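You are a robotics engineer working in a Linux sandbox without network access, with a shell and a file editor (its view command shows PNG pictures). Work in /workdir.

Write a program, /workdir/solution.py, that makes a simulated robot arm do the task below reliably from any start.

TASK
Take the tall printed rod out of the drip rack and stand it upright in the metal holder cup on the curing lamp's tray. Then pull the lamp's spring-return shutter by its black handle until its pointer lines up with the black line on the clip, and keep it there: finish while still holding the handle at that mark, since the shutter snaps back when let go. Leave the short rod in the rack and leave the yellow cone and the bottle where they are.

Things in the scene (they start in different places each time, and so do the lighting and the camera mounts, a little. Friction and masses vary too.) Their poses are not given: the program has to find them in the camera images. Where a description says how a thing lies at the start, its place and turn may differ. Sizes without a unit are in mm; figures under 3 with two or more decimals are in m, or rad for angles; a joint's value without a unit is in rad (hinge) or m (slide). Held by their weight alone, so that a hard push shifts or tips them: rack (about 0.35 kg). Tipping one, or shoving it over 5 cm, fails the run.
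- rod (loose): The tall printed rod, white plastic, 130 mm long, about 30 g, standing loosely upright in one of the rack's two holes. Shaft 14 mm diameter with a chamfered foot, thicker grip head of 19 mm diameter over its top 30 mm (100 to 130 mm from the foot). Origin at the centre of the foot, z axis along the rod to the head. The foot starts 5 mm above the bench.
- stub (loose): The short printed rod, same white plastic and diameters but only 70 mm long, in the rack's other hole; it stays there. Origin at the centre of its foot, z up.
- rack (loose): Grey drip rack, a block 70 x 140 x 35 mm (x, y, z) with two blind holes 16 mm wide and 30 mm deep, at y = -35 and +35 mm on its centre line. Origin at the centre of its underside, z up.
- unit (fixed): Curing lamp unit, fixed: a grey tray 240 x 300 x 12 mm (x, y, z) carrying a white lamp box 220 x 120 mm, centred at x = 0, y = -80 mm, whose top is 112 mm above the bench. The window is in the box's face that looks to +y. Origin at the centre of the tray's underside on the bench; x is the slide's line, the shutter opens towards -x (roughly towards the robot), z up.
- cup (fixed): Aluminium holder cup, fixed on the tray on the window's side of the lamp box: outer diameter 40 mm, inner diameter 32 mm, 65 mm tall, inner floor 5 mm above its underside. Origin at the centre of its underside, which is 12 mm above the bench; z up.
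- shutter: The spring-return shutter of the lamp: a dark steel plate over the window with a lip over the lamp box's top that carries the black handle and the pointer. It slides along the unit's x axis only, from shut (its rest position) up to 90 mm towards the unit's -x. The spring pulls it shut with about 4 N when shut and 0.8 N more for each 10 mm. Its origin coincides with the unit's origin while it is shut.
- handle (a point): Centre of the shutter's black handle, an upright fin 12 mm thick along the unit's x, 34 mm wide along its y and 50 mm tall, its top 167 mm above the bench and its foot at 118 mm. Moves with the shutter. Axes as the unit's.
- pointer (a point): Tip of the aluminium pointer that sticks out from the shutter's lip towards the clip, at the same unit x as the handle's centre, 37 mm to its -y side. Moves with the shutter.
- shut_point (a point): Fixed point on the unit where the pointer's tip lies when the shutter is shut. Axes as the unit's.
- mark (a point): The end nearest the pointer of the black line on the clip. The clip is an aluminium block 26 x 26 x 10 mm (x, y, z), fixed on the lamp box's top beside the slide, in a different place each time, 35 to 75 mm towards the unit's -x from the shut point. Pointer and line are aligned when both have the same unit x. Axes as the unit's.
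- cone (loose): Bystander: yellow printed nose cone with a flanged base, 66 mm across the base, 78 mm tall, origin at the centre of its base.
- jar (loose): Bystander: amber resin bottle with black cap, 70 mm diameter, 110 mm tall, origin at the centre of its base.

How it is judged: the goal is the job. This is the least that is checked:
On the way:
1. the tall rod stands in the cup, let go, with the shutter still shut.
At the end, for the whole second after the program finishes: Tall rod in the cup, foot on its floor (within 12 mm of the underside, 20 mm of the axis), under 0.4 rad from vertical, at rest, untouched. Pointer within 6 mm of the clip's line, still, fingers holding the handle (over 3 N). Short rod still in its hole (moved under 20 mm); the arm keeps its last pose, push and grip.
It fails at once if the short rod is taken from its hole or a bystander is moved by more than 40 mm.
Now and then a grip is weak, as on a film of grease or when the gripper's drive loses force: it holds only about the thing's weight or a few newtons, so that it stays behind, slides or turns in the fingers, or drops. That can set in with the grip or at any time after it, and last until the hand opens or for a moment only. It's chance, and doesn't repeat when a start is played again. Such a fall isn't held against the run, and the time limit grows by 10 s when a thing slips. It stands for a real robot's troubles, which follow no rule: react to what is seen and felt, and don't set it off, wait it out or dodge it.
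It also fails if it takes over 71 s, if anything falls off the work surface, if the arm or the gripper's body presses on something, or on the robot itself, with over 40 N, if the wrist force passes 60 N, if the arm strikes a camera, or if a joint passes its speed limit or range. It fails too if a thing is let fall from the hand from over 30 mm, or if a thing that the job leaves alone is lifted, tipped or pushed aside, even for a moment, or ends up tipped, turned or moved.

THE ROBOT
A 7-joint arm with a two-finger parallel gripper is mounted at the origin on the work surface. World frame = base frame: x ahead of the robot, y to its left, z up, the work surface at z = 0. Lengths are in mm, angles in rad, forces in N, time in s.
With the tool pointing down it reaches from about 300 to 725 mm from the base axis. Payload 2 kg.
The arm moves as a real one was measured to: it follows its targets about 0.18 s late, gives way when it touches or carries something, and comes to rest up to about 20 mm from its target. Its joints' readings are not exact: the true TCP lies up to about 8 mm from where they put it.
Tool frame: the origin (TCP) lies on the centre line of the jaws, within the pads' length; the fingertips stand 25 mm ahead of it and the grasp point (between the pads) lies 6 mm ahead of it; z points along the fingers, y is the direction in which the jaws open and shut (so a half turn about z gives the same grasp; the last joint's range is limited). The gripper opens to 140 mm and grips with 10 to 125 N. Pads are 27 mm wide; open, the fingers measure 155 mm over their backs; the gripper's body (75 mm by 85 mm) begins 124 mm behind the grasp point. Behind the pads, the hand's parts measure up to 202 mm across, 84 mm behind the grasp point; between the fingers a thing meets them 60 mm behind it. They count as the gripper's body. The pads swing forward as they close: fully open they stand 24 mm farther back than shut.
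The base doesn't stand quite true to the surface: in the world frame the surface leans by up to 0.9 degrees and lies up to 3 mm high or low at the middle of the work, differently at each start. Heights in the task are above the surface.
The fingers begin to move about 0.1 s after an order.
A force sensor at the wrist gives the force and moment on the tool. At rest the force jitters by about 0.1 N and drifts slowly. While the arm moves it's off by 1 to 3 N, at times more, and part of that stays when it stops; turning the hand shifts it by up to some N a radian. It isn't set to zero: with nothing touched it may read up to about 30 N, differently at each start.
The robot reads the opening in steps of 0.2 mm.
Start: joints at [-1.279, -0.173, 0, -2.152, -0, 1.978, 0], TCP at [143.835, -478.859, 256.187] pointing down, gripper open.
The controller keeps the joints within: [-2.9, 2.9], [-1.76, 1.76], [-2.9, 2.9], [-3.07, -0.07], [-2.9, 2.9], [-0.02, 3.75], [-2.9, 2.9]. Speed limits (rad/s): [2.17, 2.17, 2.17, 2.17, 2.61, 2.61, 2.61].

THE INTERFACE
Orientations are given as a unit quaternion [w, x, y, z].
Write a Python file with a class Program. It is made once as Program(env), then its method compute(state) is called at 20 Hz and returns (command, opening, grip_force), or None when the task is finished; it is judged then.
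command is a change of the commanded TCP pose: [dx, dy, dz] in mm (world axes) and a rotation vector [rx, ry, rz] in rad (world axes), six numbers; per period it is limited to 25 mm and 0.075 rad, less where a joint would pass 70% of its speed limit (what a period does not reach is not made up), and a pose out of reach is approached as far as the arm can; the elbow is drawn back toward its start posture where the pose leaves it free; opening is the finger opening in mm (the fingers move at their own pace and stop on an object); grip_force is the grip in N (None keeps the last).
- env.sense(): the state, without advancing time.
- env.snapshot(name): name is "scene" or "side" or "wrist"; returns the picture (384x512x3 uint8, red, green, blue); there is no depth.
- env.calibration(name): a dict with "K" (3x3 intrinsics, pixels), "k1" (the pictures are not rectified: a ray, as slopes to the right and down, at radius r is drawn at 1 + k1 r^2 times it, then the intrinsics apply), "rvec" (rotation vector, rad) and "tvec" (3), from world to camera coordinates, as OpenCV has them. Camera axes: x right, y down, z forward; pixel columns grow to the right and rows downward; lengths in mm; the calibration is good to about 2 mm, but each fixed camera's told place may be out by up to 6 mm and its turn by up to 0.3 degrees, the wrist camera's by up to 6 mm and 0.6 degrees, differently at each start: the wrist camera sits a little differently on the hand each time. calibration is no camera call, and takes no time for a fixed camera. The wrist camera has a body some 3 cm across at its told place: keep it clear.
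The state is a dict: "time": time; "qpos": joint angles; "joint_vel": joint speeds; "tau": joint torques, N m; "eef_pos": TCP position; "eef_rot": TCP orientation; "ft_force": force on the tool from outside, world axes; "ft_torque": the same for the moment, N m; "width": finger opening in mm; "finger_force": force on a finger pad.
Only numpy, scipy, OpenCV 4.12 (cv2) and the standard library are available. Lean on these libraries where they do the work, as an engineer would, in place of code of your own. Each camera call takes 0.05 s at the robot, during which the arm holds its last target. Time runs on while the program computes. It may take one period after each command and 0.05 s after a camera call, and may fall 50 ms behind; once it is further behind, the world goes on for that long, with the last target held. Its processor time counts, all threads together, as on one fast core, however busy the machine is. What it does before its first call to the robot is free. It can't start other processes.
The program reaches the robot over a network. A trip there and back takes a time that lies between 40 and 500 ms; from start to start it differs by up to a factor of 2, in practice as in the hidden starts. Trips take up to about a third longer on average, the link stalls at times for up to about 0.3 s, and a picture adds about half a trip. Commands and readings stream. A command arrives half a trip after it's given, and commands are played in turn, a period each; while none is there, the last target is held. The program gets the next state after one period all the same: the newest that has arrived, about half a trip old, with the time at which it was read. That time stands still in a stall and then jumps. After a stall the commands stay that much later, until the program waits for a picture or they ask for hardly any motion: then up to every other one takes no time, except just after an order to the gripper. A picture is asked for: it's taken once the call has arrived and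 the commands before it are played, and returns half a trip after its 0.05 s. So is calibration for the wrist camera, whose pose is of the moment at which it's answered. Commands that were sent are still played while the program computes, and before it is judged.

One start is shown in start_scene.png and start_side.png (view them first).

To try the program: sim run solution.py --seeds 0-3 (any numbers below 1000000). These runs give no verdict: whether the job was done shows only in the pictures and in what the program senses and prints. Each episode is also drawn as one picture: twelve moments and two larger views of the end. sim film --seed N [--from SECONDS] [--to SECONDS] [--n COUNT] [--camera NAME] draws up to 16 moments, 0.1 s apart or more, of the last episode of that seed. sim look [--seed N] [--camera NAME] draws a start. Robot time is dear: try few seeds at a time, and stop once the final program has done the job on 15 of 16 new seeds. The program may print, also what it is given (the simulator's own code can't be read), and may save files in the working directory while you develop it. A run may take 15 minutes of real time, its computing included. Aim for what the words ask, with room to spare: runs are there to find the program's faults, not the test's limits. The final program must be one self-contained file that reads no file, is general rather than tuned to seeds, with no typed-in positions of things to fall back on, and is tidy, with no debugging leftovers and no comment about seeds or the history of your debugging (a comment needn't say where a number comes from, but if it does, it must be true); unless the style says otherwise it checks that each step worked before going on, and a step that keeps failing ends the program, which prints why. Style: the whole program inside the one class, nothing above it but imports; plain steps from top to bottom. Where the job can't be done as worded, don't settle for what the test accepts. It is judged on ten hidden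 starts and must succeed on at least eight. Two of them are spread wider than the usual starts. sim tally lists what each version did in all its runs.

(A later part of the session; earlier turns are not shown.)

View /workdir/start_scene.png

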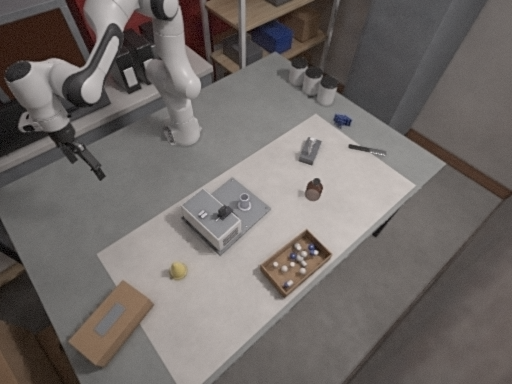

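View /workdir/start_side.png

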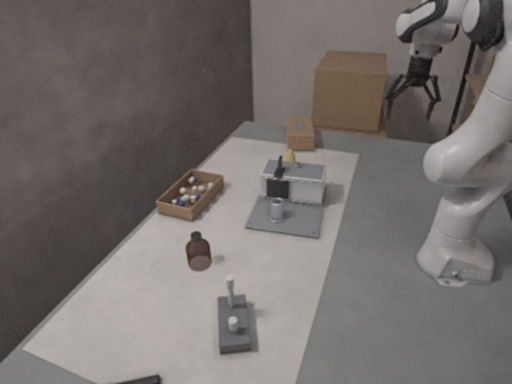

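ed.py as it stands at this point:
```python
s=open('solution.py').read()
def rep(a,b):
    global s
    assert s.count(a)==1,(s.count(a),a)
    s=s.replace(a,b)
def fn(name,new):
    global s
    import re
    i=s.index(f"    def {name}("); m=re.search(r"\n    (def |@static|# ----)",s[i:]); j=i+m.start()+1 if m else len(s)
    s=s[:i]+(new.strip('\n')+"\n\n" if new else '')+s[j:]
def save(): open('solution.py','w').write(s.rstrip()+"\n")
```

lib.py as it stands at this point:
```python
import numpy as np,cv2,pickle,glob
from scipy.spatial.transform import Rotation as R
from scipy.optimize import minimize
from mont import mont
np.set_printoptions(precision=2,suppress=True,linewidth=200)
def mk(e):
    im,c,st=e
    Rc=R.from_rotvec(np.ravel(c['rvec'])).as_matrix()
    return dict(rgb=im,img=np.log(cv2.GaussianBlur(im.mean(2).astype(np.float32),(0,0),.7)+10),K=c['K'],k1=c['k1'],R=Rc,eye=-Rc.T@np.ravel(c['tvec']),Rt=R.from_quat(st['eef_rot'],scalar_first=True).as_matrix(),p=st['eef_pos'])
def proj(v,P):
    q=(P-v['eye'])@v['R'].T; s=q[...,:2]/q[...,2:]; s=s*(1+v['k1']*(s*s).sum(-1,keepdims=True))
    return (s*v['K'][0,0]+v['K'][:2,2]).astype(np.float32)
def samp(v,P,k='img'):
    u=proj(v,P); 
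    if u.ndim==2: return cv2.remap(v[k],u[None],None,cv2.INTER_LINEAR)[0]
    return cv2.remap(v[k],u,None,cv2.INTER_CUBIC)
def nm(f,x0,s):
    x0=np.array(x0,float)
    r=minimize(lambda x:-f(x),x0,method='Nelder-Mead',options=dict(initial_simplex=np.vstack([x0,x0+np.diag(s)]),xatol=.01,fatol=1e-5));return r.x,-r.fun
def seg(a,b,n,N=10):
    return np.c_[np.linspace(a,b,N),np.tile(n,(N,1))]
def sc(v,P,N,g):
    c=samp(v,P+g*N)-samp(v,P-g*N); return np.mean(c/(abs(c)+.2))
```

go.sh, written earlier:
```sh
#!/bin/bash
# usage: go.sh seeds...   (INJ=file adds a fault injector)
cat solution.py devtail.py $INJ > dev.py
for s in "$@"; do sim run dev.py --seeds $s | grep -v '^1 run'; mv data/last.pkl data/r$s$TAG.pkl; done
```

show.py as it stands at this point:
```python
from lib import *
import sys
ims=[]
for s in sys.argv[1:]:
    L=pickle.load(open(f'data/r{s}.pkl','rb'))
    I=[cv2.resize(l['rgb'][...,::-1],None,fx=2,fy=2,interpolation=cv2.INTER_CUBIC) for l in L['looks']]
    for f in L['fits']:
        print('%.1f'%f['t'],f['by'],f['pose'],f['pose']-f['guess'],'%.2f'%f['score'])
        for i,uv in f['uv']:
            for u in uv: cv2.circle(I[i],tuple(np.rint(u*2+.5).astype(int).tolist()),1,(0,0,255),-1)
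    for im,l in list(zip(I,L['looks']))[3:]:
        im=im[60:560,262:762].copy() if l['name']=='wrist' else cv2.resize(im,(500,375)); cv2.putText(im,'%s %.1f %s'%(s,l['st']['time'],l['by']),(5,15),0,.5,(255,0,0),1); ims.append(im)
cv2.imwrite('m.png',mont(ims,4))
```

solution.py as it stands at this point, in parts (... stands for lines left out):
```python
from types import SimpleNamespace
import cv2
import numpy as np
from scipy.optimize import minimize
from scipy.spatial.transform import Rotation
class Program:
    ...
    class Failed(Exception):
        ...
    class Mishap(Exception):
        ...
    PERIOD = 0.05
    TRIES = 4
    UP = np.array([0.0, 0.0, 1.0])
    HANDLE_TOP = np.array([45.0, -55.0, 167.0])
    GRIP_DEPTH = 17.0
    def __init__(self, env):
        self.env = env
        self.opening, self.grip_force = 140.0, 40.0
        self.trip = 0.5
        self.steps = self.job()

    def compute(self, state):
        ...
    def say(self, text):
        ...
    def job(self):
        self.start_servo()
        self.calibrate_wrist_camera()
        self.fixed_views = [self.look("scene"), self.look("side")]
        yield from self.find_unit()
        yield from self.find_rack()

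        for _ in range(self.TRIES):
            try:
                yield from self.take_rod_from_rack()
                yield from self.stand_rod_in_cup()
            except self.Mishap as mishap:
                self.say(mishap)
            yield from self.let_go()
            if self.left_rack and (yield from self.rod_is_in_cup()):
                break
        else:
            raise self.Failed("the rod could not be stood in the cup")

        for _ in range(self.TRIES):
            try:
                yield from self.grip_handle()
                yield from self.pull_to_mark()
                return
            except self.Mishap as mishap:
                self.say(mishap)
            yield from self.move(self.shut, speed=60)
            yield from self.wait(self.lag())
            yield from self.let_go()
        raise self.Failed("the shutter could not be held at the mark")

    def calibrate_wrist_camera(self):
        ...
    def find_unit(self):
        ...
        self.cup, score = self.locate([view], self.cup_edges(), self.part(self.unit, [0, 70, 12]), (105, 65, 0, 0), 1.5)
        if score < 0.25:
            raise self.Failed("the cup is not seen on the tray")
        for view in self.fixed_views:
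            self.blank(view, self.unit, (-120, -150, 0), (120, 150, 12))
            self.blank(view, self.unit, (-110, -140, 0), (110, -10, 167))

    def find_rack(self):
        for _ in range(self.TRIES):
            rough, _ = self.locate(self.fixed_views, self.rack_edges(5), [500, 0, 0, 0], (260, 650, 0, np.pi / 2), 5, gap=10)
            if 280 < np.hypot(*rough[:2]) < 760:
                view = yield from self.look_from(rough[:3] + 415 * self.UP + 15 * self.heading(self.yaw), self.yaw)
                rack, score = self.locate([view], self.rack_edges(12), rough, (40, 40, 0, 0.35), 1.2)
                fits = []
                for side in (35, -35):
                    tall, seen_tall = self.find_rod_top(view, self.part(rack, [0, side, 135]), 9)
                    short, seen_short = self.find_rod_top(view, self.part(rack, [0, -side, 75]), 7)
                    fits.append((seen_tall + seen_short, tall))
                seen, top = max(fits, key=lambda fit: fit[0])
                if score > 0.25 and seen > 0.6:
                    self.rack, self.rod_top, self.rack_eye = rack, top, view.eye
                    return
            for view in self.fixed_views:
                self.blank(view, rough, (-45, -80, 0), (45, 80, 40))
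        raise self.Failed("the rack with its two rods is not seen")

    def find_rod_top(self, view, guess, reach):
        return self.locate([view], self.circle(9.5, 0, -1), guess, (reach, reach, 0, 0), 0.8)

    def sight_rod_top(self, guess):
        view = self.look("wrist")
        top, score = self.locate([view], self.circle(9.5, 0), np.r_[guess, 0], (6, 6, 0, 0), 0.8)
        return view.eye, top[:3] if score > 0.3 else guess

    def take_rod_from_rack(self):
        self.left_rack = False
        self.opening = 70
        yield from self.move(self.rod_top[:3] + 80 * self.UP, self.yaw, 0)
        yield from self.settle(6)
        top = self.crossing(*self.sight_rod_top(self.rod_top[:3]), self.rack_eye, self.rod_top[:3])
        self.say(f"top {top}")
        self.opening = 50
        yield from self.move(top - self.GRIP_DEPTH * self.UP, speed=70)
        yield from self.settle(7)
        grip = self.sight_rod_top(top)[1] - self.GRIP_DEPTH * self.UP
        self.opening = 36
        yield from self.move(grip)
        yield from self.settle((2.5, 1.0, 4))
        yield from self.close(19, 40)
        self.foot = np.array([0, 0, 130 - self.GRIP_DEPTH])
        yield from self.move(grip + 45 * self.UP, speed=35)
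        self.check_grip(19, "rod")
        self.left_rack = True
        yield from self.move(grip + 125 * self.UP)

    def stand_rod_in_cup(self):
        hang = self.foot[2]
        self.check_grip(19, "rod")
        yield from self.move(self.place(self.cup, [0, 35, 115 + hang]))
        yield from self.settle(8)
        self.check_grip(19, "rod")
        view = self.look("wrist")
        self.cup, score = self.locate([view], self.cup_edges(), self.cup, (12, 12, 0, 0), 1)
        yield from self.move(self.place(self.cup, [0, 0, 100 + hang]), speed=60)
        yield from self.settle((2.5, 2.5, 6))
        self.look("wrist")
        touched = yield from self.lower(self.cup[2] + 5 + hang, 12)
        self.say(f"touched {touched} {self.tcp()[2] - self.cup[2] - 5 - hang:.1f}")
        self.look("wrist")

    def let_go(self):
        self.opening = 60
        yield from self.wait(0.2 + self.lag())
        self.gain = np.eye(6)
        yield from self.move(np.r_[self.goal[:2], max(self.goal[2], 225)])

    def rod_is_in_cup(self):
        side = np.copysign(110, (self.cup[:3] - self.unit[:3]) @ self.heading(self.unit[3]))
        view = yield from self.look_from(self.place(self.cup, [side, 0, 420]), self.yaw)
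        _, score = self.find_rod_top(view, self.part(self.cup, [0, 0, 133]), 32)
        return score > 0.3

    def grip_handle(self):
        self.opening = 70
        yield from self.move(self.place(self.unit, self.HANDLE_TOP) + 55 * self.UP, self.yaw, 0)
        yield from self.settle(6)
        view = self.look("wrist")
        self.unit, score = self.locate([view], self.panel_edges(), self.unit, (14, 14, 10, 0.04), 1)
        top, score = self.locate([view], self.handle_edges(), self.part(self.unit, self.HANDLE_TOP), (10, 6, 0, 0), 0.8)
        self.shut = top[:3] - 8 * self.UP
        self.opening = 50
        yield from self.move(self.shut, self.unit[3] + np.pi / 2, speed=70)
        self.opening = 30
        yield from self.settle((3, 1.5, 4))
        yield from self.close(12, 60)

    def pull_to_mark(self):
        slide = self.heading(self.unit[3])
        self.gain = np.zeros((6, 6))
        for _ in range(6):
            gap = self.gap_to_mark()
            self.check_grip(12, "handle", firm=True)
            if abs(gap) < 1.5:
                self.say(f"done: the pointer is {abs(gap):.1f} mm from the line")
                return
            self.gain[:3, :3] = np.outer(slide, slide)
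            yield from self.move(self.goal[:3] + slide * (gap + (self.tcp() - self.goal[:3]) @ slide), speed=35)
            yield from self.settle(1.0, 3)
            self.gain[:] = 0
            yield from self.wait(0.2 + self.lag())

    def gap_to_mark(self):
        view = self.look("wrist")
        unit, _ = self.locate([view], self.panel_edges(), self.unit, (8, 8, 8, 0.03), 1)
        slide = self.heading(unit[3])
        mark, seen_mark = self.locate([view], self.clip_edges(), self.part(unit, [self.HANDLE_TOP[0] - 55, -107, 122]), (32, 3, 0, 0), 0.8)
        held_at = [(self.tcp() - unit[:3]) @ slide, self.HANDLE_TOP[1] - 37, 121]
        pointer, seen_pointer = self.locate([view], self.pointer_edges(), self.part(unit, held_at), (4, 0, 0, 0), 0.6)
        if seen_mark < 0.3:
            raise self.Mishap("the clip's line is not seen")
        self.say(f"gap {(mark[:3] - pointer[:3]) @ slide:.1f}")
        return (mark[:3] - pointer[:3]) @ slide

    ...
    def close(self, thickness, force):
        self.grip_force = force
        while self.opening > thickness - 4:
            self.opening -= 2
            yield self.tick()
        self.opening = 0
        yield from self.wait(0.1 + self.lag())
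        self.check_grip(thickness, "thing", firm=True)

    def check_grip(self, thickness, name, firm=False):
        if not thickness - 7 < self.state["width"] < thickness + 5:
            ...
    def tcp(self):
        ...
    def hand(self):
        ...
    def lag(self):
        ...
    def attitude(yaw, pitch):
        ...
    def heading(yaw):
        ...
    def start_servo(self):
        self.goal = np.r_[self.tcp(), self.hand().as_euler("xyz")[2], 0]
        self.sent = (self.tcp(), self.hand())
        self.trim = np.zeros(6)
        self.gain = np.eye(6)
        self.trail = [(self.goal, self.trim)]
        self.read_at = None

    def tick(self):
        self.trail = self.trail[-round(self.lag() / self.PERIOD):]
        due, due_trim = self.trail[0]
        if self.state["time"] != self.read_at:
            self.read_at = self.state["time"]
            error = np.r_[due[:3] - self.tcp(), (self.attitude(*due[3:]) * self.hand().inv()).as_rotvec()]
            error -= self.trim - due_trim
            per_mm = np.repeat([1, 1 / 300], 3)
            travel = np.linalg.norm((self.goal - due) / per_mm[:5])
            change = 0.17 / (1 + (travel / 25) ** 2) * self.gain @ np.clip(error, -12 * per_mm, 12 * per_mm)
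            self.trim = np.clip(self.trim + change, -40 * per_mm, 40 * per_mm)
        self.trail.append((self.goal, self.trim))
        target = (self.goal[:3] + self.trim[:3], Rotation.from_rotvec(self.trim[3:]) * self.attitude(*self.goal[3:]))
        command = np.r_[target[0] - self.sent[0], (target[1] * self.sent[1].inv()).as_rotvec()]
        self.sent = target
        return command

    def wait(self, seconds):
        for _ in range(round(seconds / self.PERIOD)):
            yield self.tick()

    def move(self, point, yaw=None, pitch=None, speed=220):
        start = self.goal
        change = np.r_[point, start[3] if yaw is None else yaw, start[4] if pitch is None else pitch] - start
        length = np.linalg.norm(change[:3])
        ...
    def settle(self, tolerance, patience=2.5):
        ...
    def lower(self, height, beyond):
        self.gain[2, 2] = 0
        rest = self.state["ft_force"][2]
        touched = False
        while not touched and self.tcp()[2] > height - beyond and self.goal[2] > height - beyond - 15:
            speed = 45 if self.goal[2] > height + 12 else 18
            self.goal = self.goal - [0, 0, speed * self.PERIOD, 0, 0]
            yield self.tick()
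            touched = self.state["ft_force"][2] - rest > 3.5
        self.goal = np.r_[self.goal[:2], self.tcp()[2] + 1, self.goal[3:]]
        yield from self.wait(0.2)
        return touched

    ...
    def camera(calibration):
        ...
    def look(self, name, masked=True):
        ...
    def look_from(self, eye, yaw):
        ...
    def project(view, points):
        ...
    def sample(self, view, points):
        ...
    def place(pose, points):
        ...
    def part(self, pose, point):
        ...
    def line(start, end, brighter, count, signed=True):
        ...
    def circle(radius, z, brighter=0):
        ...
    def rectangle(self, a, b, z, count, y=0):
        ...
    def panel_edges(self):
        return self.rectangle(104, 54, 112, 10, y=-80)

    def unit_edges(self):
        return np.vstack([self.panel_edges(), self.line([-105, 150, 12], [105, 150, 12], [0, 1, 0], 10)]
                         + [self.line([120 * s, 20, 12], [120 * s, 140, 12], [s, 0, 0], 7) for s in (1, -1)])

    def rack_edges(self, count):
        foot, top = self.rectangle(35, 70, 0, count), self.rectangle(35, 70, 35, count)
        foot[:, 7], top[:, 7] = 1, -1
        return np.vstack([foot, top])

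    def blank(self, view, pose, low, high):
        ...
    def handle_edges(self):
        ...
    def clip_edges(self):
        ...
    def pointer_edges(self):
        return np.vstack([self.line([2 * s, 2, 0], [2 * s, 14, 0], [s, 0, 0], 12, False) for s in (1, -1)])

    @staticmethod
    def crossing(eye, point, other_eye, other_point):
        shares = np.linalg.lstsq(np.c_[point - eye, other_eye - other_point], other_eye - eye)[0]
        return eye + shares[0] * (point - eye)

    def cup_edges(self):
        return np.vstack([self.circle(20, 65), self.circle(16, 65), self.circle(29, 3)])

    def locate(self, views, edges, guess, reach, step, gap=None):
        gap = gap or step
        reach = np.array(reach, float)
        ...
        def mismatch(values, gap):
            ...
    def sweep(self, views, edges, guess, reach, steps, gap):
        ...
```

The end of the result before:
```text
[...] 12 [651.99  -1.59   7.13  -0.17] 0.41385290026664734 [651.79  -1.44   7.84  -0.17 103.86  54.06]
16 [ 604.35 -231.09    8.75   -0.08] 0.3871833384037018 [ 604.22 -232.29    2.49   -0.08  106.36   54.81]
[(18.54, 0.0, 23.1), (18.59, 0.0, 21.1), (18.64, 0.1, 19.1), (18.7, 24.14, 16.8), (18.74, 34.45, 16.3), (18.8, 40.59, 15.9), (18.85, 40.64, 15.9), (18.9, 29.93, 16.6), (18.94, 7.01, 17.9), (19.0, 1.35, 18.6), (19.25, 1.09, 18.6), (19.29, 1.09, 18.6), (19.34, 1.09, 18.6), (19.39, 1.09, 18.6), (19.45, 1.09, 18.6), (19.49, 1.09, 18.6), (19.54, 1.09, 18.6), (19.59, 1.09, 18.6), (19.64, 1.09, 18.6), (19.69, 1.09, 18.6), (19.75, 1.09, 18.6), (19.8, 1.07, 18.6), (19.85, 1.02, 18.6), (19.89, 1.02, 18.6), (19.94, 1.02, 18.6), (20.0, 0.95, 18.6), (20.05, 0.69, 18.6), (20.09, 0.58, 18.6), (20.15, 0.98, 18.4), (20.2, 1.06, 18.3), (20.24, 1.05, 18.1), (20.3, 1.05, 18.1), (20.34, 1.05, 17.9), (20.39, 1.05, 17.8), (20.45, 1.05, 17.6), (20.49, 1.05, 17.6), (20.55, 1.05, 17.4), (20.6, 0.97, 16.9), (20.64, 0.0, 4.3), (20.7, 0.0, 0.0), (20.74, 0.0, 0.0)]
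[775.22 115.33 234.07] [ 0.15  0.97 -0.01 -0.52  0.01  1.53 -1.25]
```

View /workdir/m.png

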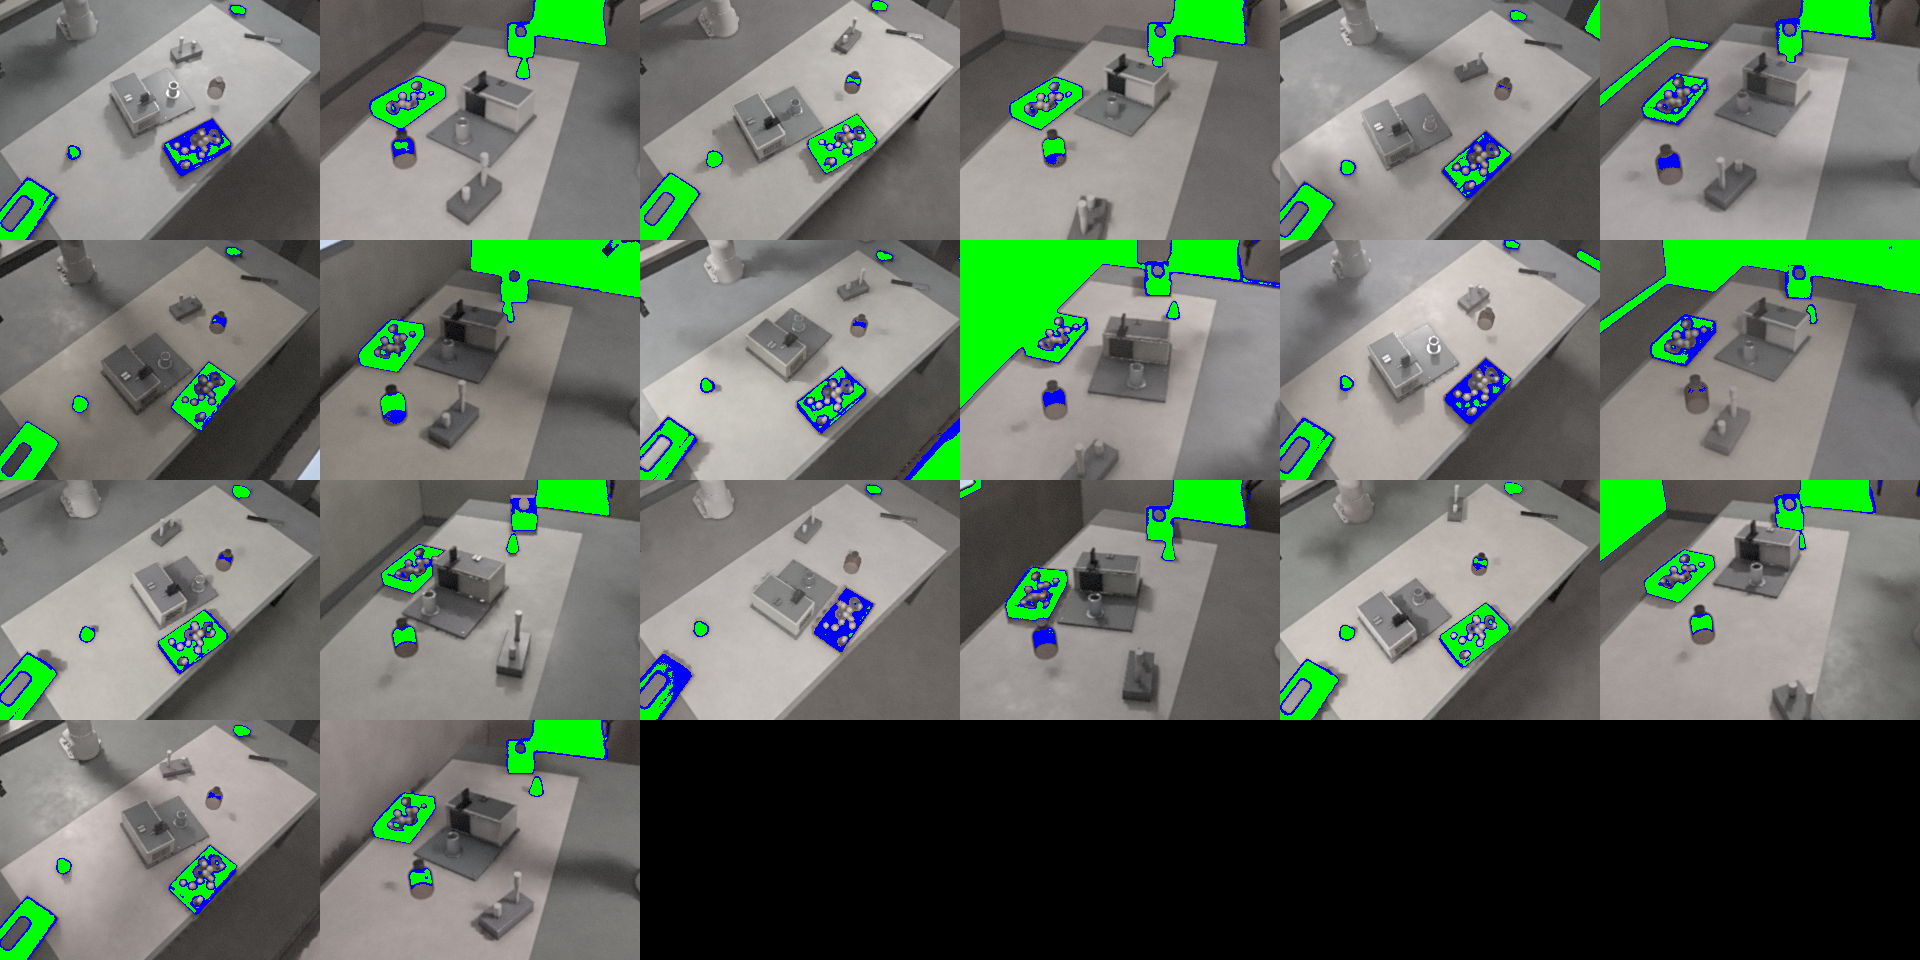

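```bash
cd /workdir; python3 - <<'E'
from ed import *
rep("self.rectangle(104, 54, 112","self.rectangle(105, 55, 112")
rep("        self.trip = 0.5\n","        self.trip = 0.5\n        self.held = None\n")
rep('''        for _ in range(self.TRIES):
            try:
                yield from self.take_rod_from_rack()
''','''        where = "rack"
        for _ in range(self.TRIES):
            try:
                yield from self.take_rod_from_rack() if where == "rack" else self.pick_up_fallen_rod()
''')
rep('''            if self.left_rack and (yield from self.rod_is_in_cup()):
''','''            where = yield from self.find_rod()
            if where == "cup":
''')
rep('''                self.say(mishap)
            yield from self.move(self.shut''','''                self.say(mishap)
            self.held = None
            self.trim[:] = self.shut_trim
            yield from self.move(self.shut''')
fn("find_rack",'''
    def find_rack(self):
        for _ in range(self.TRIES):
            self.rack, score = self.locate(self.fixed_views, self.rack_edges(), [500, 0, 0, 0], (260, 650, 0, np.pi / 2), 5, gap=10)
            if score < 0.25:
                break
            if (yield from self.rods_are_in_rack()):
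                return
            for view in self.fixed_views:
                self.blank(view, self.rack, (-45, -80, 0), (45, 80, 40))
        raise self.Failed("the rack with its two rods is not seen")

    def rods_are_in_rack(self):
        view = yield from self.look_from(np.r_[self.rack[:2], 415] + 10 * self.heading(self.yaw), self.yaw)
        search = SimpleNamespace(**{**vars(view), "shade": view.shade.copy()})
        rays = []
        for _ in range(2):
            disc, _ = self.locate([search], self.circle(9.5, 0, -1), np.r_[self.rack[:2], 105, self.rack[3]], (40, 75, 0, 0), 1, gap=1.6)
            self.blank(search, disc, (-25, -25, 0), (25, 25, 0))
            rays.append((disc[:3] - view.eye) / (disc[2] - view.eye[2]))
        fits = []
        for order in (rays, rays[::-1]):
            fits.append([self.locate([view], self.circle(9.5, 0, -1), np.r_[view.eye + ray * (z - view.eye[2]), 0], (4, 4, 12, 0), 0.8)
                         for ray, z in zip(order, (135, 75))])
        (tall, tall_score), (short, short_score) = max(fits, key=lambda fit: fit[0][1] + fit[1][1])
        apart = tall[:2] - short[:2]
        if min(tall_score, short_score) < 0.2 or abs(np.hypot(*apart) - 70) > 14:
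            return False
        self.rack = np.r_[(tall[:2] + short[:2]) / 2, 0, np.arctan2(-apart[0], apart[1])]
        self.rod_top, self.rod_seen_from = tall[:3], view.eye
        return True
''')
fn("find_rod_top","")
fn("take_rod_from_rack",'''
    def take_rod_from_rack(self):
        self.opening = 70
        yield from self.move(np.r_[self.rod_top[:2], self.goal[2]], self.yaw, 0)
        yield from self.settle(6)
        top = self.crossing(*self.sight_rod_top(self.rod_top), self.rod_seen_from, self.rod_top)
        self.say(f"top {top} {self.rod_top}")
        if abs(top[2] - 135) > 25:
            raise self.Mishap("the rod's top is not at the tall rod's height")
        self.opening = 50
        yield from self.move(top - self.GRIP_DEPTH * self.UP, speed=80)
        yield from self.settle(7)
        near_top = self.sight_rod_top(top)[1]
        grip = near_top - self.GRIP_DEPTH * self.UP
        self.opening = 36
        yield from self.move(grip)
        yield from self.settle((2.5, 1.0, 4))
        self.foot = self.hand().inv().apply(top - 130 * self.UP - self.tcp())
        self.upright = (self.yaw, 0)
        for _ in range(self.TRIES):
            yield from self.close("rod", 19, 40)
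            while self.goal[2] < grip[2] + 28 and self.grip_is_firm():
                self.goal = self.goal + [0, 0, 1.4, 0, 0]
                yield self.tick()
            if self.grip_is_firm():
                break
            self.say("the grip on the rod is weak")
            yield from self.move(grip, speed=40)
            yield from self.settle(3)
            yield from self.release(36)
        else:
            raise self.Failed("the grip on the rod stays weak")
        while self.tcp()[2] < grip[2] + 28 and self.goal[2] < grip[2] + 60:
            self.goal = self.goal + [0, 0, 1.6, 0, 0]
            yield self.tick()
        yield from self.move(grip + 130 * self.UP)
        yield from self.wait(0.1)
''')
fn("stand_rod_in_cup",'''
    def stand_rod_in_cup(self):
        yaw, pitch = self.upright
        for nudge in (0, 8, -8, 16, -16):
            for _ in range(3):
                yield from self.move(self.cup[:3] + 110 * self.UP - self.attitude(yaw, pitch).apply(self.foot), yaw, pitch)
                yield from self.settle(6)
                miss = self.sight_foot_and_cup()
                lean = np.arcsin(self.attitude(yaw, pitch).apply(self.foot) @ self.heading(yaw) / np.linalg.norm(self.foot))
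                if abs(lean) > 0.07:
                    pitch += lean
                elif miss < 12:
                    break
            foot = self.attitude(yaw, pitch).apply(self.foot)
            yield from self.move(self.cup[:3] + 106 * self.UP - foot + nudge * self.heading(yaw), yaw, pitch)
            yield from self.settle(4)
            floor = self.cup[2] + 5 - foot[2]
            touched = yield from self.lower(floor, 18)
            self.say(f"touched {touched} {self.tcp()[2] - floor:.1f} {self.foot}")
            if self.tcp()[2] < floor + 45:
                self.look("wrist")
                return
            self.say("the rod's foot met the cup's rim")
            yield from self.move(self.goal[:3] + 30 * self.UP)
        raise self.Failed("the rod does not go into the cup")

    def sight_foot_and_cup(self):
        view = self.look("wrist")
        cup, score = self.locate([view], self.cup_edges(), self.cup, (18, 18, 0, 0), 1)
        if score > 0.35:
            self.cup = cup
        expected = np.r_[self.tcp() + self.hand().apply(self.foot), self.goal[3]]
        tilted = abs(self.goal[4]) > 0.4
        edges = self.foot_edges(np.sign((view.eye - expected[:3]) @ self.heading(expected[3])))
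        foot, score = self.locate([view], edges, expected, (30 if tilted else 16, 4, 0, 0), 0.8, gap=1.2)
        if score > 0.15:
            self.foot = self.hand().inv().apply(foot[:3] - self.tcp())
        return np.linalg.norm((self.tcp() + self.hand().apply(self.foot) - self.cup[:3])[:2])
''')
fn("let_go",'''
    def let_go(self):
        yield from self.release(50)
        self.gain = np.eye(6)
        yield from self.move(np.r_[self.goal[:2], max(self.goal[2], 225)])
        yield from self.wait(0.1)

    def find_rod(self):
        lost_at = self.tcp()
        if np.linalg.norm(lost_at[:2] - self.cup[:2]) < 90 and (yield from self.rod_is_in_cup()):
            return "cup"
        if np.linalg.norm(lost_at[:2] - self.rod_top[:2]) < 90 and (yield from self.rods_are_in_rack()):
            return "rack"
        self.opening = 140
        yield from self.look_from(np.r_[lost_at[:2], 520], self.yaw)
        self.look("scene"), self.look("side")
        yield from self.wait(1)
        self.look("wrist")
        yield from self.look_from(np.r_[lost_at[:2], 400], self.yaw)
        raise self.Failed("the rod has fallen and is not seen")
''')
fn("rod_is_in_cup",'''
    def rod_is_in_cup(self):
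        view = yield from self.look_from(self.place(self.cup, [-90, 0, 420]), self.yaw)
        _, score = self.locate([view], self.circle(9.5, 0, -1), self.part(self.cup, [0, 0, 133]), (34, 34, 0, 0), 0.8)
        return score > 0.3
''')
rep('''        yield from self.close(12, 60)''','''        self.shut_trim = self.trim
        yield from self.close("handle", 12, 60)''')
rep('''            self.check_grip(12, "handle", firm=True)
''','''            if not self.grip_is_firm():
                raise self.Mishap("the grip on the handle is weak")
''')
rep("self.part(unit, held_at), (4, 0, 0, 0), 0.6)","self.part(unit, held_at), (2.5, 0, 0, 0), 0.6)")
rep("self.line([2 * s, 2, 0], [2 * s, 14, 0], [s, 0, 0], 12, False)","self.line([2 * s, 2, 0], [2 * s, 14, 0], [-s, 0, 0], 12)")
fn("close",'''
    def close(self, name, thickness, force):
        self.grip_force = force
        while self.opening > thickness - 4:
            self.opening -= 2
            yield self.tick()
        self.opening = 0
        closed_at = self.state["time"] + self.lag() + 0.05
        while self.state["time"] < closed_at + (0 if self.grip_is_firm() else 0.3):
            yield self.tick()
        self.held = name

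    def release(self, opening):
        self.held, self.opening = None, opening
        yield from self.wait(0.15 + self.lag())

    def grip_is_firm(self):
        return self.state["finger_force"] > self.grip_force / 2
''')
fn("check_grip","")
rep('''    def tick(self):
''','''    def tick(self):
        if self.held and self.state["width"] < 5:
            raise self.Mishap(f"the {self.held} is no longer between the fingers")
''')
rep('''                return
            yield self.tick()

    def lower''','''                return
            yield self.tick()
        if np.linalg.norm(error) > 12 and not self.held:
            self.sent, self.trim = (self.tcp(), self.hand()), np.zeros(6)
            yield from self.wait(1)

    def lower''')
rep('''        yield from self.wait(0.2)
        return touched''','''        yield from self.wait(0.2)
        self.gain[2, 2] = 1
        return touched''')
rep("def rack_edges(self, count):","def rack_edges(self):")
rep("self.rectangle(35, 70, 0, count), self.rectangle(35, 70, 35, count)","self.rectangle(35, 70, 0, 5), self.rectangle(35, 70, 35, 5)")
rep('''    def cup_edges(self):''','''    def foot_edges(self, side):
        rim = self.circle(7, 2, -1)
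        return np.vstack([rim[side * rim[:, 0] > 1]] * 2 + [self.line([0, 7 * s, 4], [0, 7 * s, 40], [0, -s, 0], 8) for s in (1, -1)])

    def cup_edges(self):''')
save()
E
cat > inj_drop.py <<'E'

Dev = Program
class Program(Dev):
    """opens the fingers for a moment part-way along the carry"""
    n = 0
    def inject(s, r):
        frac = float(open('frac.txt').read())
        if s.held == 'rod' and s.n == 0 and s.where.startswith('stand_rod'):
            if np.linalg.norm(s.tcp()[:2] - s.rod_top[:2]) >= frac * np.linalg.norm(s.cup[:2] - s.rod_top[:2]): s.n = 1; s.say('INJECT drop')
        if 0 < s.n < 6:
            s.n += 1
            return r[0], 22, r[2]
        return r
E
./go.sh 16; echo 0.15 > frac.txt; INJ=inj_drop.py TAG=d ./go.sh 4; echo 0.5 > frac.txt; INJ=inj_drop.py TAG=d ./go.sh 9; echo 0.0 > frac.txt; INJ=inj_drop.py TAG=d ./go.sh 6;  python3 show.py 16; cp m.png m2.png; python3 show.py 4d 9d 6d | grep -v calib
cat > v.py <<'E'
from lib import *
import sys
cv2.imwrite('m.png',mont([l['rgb'][...,::-1] for s in sys.argv[1:] for l in [pickle.load(open(f'data/r{s}.pkl','rb'))['looks'][k] for k in (-5,-2,-1,-3)]],4))
E
python3 v.py 4d 9d 6d
```

View /workdir/m.png

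View /workdir/m2.png

```text
seed 16: ran (41.23 s, 0.55 s of it while the program computed)
  peaks (forces smoothed over 0.04 s; joint_speed as a share of its limit): {'wrist_N': 8.51, 'joint_speed': 0.47}
  printed:
    11.7 s: top [322.63 379.44 136.11] [324.48 378.18 146.34]
    26.7 s: touched True -1.8 [ -2.47   0.12 112.68]
    36.8 s: gap -50.3
    39.8 s: gap -0.2
    39.8 s: done: the pointer is 0.2 mm from the line
seed 16 drawn, picture: /workdir/pics/film_34_16.png
seed 4: ran (27.49 s, 0.49 s of it while the program computed)
  peaks (forces smoothed over 0.04 s; joint_speed as a share of its limit): {'wrist_N': 2.36, 'joint_speed': 0.37}
  printed:
    10.2 s: top [553.33 266.37 135.8 ] [555.07 266.28 143.83]
    17.6 s: INJECT drop
    18.1 s: the rod is no longer between the fingers
    26.1 s: stopped: the rod has fallen and is not seen
seed 4 drawn, picture: /workdir/pics/film_35_4.png
seed 9: ran (28.17 s, 0.49 s of it while the program computed)
  peaks (forces smoothed over 0.04 s; joint_speed as a share of its limit): {'wrist_N': 1.43, 'joint_speed': 0.35}
  printed:
    10.4 s: top [470.82 416.19 135.07] [471.03 416.18 137.35]
    18.1 s: INJECT drop
    18.7 s: the rod is no longer between the fingers
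    26.8 s: stopped: the rod has fallen and is not seen
seed 9 drawn, picture: /workdir/pics/film_36_9.png
seed 6: ran (25.07 s, 0.5 s of it while the program computed)
  peaks (forces smoothed over 0.04 s; joint_speed as a share of its limit): {'wrist_N': 3.05, 'joint_speed': 0.29}
  printed:
    10.1 s: top [524.15 183.34 140.99] [525.69 183.35 142.04]
    16.9 s: INJECT drop
    17.6 s: the rod is no longer between the fingers
    23.7 s: stopped: the rod has fallen and is not seen
seed 6 drawn, picture: /workdir/pics/film_37_6.png
0.3 calibrate_wrist_camera [ 2.57  0.78 -1.95  0.  ] [ 2.57  0.78 -1.95  0.  ] 0.76
0.8 find_unit [ 608.62 -217.21    0.     -0.1 ] [ 108.62 -217.21    0.     -0.1 ] 0.39
5.3 find_unit [ 604.29 -231.63    5.75   -0.08] [ -4.33 -14.42   5.75   0.02] 0.53
5.3 find_unit [ 585.54 -135.74   17.75   -0.08] [-24.21  26.1    0.     0.  ] 0.67
5.3 find_rack [341.95 352.67   0.     0.76] [-158.05  352.67    0.      0.76] 0.57
9.9 rods_are_in_rack [367.59 327.76 105.     0.76] [ 25.63 -24.91   0.     0.  ] 0.71
9.9 rods_are_in_rack [321.38 380.78 105.     0.76] [-20.57  28.11   0.     0.  ] 0.54
9.9 rods_are_in_rack [365.96 329.85 123.     0.  ] [  0.75  -1.2  -12.     0.  ] 0.44
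9.9 rods_are_in_rack [320.84 384.87  84.22   0.  ] [1.55 2.27 9.22 0.  ] 0.29
9.9 rods_are_in_rack [324.48 378.18 146.34   0.  ] [ 1.   -0.77 11.34  0.  ] 0.58
9.9 rods_are_in_rack [369.25 325.33  84.44   0.  ] [-0.71  0.87  9.44  0.  ] 0.62
11.7 sight_rod_top [322.29 376.94 146.34   0.  ] [-2.19 -1.25  0.    0.  ] 0.63
13.7 sight_rod_top [320.68 381.26 136.11   0.  ] [-1.96  1.82  0.    0.  ] 0.54
22.3 sight_foot_and_cup [ 585.58 -132.61   17.75   -0.08] [0.04 3.13 0.   0.  ] 0.47
22.3 sight_foot_and_cup [ 582.92 -136.81  127.66    1.49] [-2.87 -1.35  0.    0.  ] 0.64
30.2 rod_is_in_cup [ 590.27 -132.83  150.75   -0.08] [ 4.69 -0.21  0.    0.  ] 0.53
33.0 grip_handle [ 602.6  -227.17    5.46   -0.08] [-1.69  4.46 -0.29  0.  ] 0.37
33.0 grip_handle [ 644.12 -285.22  172.46   -0.08] [0.78 0.18 0.   0.  ] 0.56
36.8 gap_to_mark [ 603.77 -225.54    7.07   -0.07] [1.17 1.63 1.61 0.  ] 0.33
36.8 gap_to_mark [ 591.49 -332.96  129.07   -0.07] [ 5.54 -1.44  0.    0.  ] 0.74
36.8 gap_to_mark [ 642.86 -320.67  128.07   -0.07] [-0.26  0.02  0.    0.  ] 0.45
39.8 gap_to_mark [ 604.45 -224.83    5.81   -0.07] [1.85 2.34 0.35 0.  ] 0.33
39.8 gap_to_mark [ 591.83 -332.33  127.81   -0.07] [ 5.15 -1.51  0.    0.  ] 0.75
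39.8 gap_to_mark [ 593.24 -316.26  126.81   -0.07] [-0.05  0.    0.    0.  ] 0.46
0.6 find_unit [ 558.97 -161.1     0.     -0.23] [  58.97 -161.1     0.     -0.23] 0.32
4.9 find_unit [ 568.44 -184.82    0.09   -0.2 ] [  9.47 -23.72   0.09   0.03] 0.39
4.9 find_unit [ 623.34 -104.75   12.09   -0.2 ] [41.26 11.42  0.    0.  ] 0.66
4.9 find_rack [533.4  245.18   0.    -0.26] [ 33.4  245.18   0.    -0.26] 0.64
8.4 rods_are_in_rack [537.15 204.48 105.    -0.26] [  3.75 -40.7    0.     0.  ] 0.73
8.4 rods_are_in_rack [557.82 267.87 105.    -0.26] [24.43 22.69  0.    0.  ] 0.57
8.4 rods_are_in_rack [537.04 207.84 123.17   0.  ] [ -0.05  -1.46 -11.83   0.  ] 0.53
8.4 rods_are_in_rack [559.97 271.26  87.     0.  ] [ 0.09  2.09 12.    0.  ] 0.31
8.4 rods_are_in_rack [555.07 266.28 143.83   0.  ] [-0.7  -0.28  8.83  0.  ] 0.60
8.4 rods_are_in_rack [537.17 199.16  76.9    0.  ] [-0.04 -0.5   1.9   0.  ] 0.62
10.2 sight_rod_top [552.94 264.59 143.83   0.  ] [-2.13 -1.69  0.    0.  ] 0.59
12.0 sight_rod_top [551.72 268.76 135.8    0.  ] [-1.61  2.39  0.    0.  ] 0.59
20.6 rod_is_in_cup [596.75 -98.32 145.09  -0.2 ] [-26.59   6.43   0.     0.  ] 0.23
0.6 find_unit [514.77 -88.48   0.     0.12] [ 14.77 -88.48   0.     0.12] 0.42
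5.1 find_unit [ 517.44 -107.58    3.16    0.14] [  2.67 -19.1    3.16   0.02] 0.44
5.1 find_unit [477.41 -26.01  15.16   0.14] [-29.96  12.3    0.     0.  ] 0.73
5.1 find_rack [459.15 392.8    0.    -0.09] [-40.85 392.8    0.    -0.09] 0.64
8.7 rods_are_in_rack [467.39 350.08 105.    -0.09] [  8.24 -42.72   0.     0.  ] 0.68
8.7 rods_are_in_rack [472.38 417.95 105.    -0.09] [13.23 25.15  0.    0.  ] 0.59
8.7 rods_are_in_rack [466.76 353.38 123.     0.  ] [  0.13  -1.77 -12.     0.  ] 0.40
8.7 rods_are_in_rack [472.42 416.06  86.72   0.  ] [-1.19 -3.37 11.72  0.  ] 0.29
8.7 rods_are_in_rack [471.03 416.18 137.35   0.  ] [-0.11 -0.28  2.35  0.  ] 0.58
8.7 rods_are_in_rack [468.36 344.52  75.98   0.  ] [ 0.21 -0.48  0.98  0.  ] 0.57
10.4 sight_rod_top [470.86 415.67 137.35   0.  ] [-0.17 -0.52  0.    0.  ] 0.59
12.2 sight_rod_top [468.42 419.7  135.07   0.  ] [-2.4  3.5  0.   0. ] 0.45
21.0 rod_is_in_cup [442.13 -19.69 148.16   0.14] [-35.27   6.32   0.     0.  ] 0.25
0.6 find_unit [ 635.36 -123.77    0.     -0.06] [ 135.36 -123.77    0.     -0.06] 0.43
5.0 find_unit [ 636.33 -140.      1.84   -0.07] [  0.97 -16.23   1.84  -0.01] 0.52
5.0 find_unit [665.23 -63.29  13.84  -0.07] [23.86  6.9   0.    0.  ] 0.69
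5.0 find_rack [528.58 223.6    0.    -0.32] [ 28.58 223.6    0.    -0.32] 0.65
8.3 rods_are_in_rack [541.54 249.49 105.    -0.32] [12.96 25.89  0.    0.  ] 0.76
8.3 rods_are_in_rack [524.96 176.51 105.    -0.32] [ -3.62 -47.09   0.     0.  ] 0.54
8.3 rods_are_in_rack [540.9  248.54 123.     0.  ] [  0.4    0.61 -12.     0.  ] 0.55
8.3 rods_are_in_rack [527.33 173.75  86.45   0.  ] [ 2.93  2.74 11.45  0.  ] 0.26
8.3 rods_are_in_rack [525.69 183.35 142.04   0.  ] [0.17 1.33 7.04 0.  ] 0.58
8.3 rods_are_in_rack [541.91 250.25  87.     0.  ] [-0.67 -0.79 12.    0.  ] 0.65
10.1 sight_rod_top [524.11 183.1  142.04   0.  ] [-1.57 -0.25  0.    0.  ] 0.72
11.8 sight_rod_top [522.64 185.96 140.99   0.  ] [-1.51  2.62  0.    0.  ] 0.44
```

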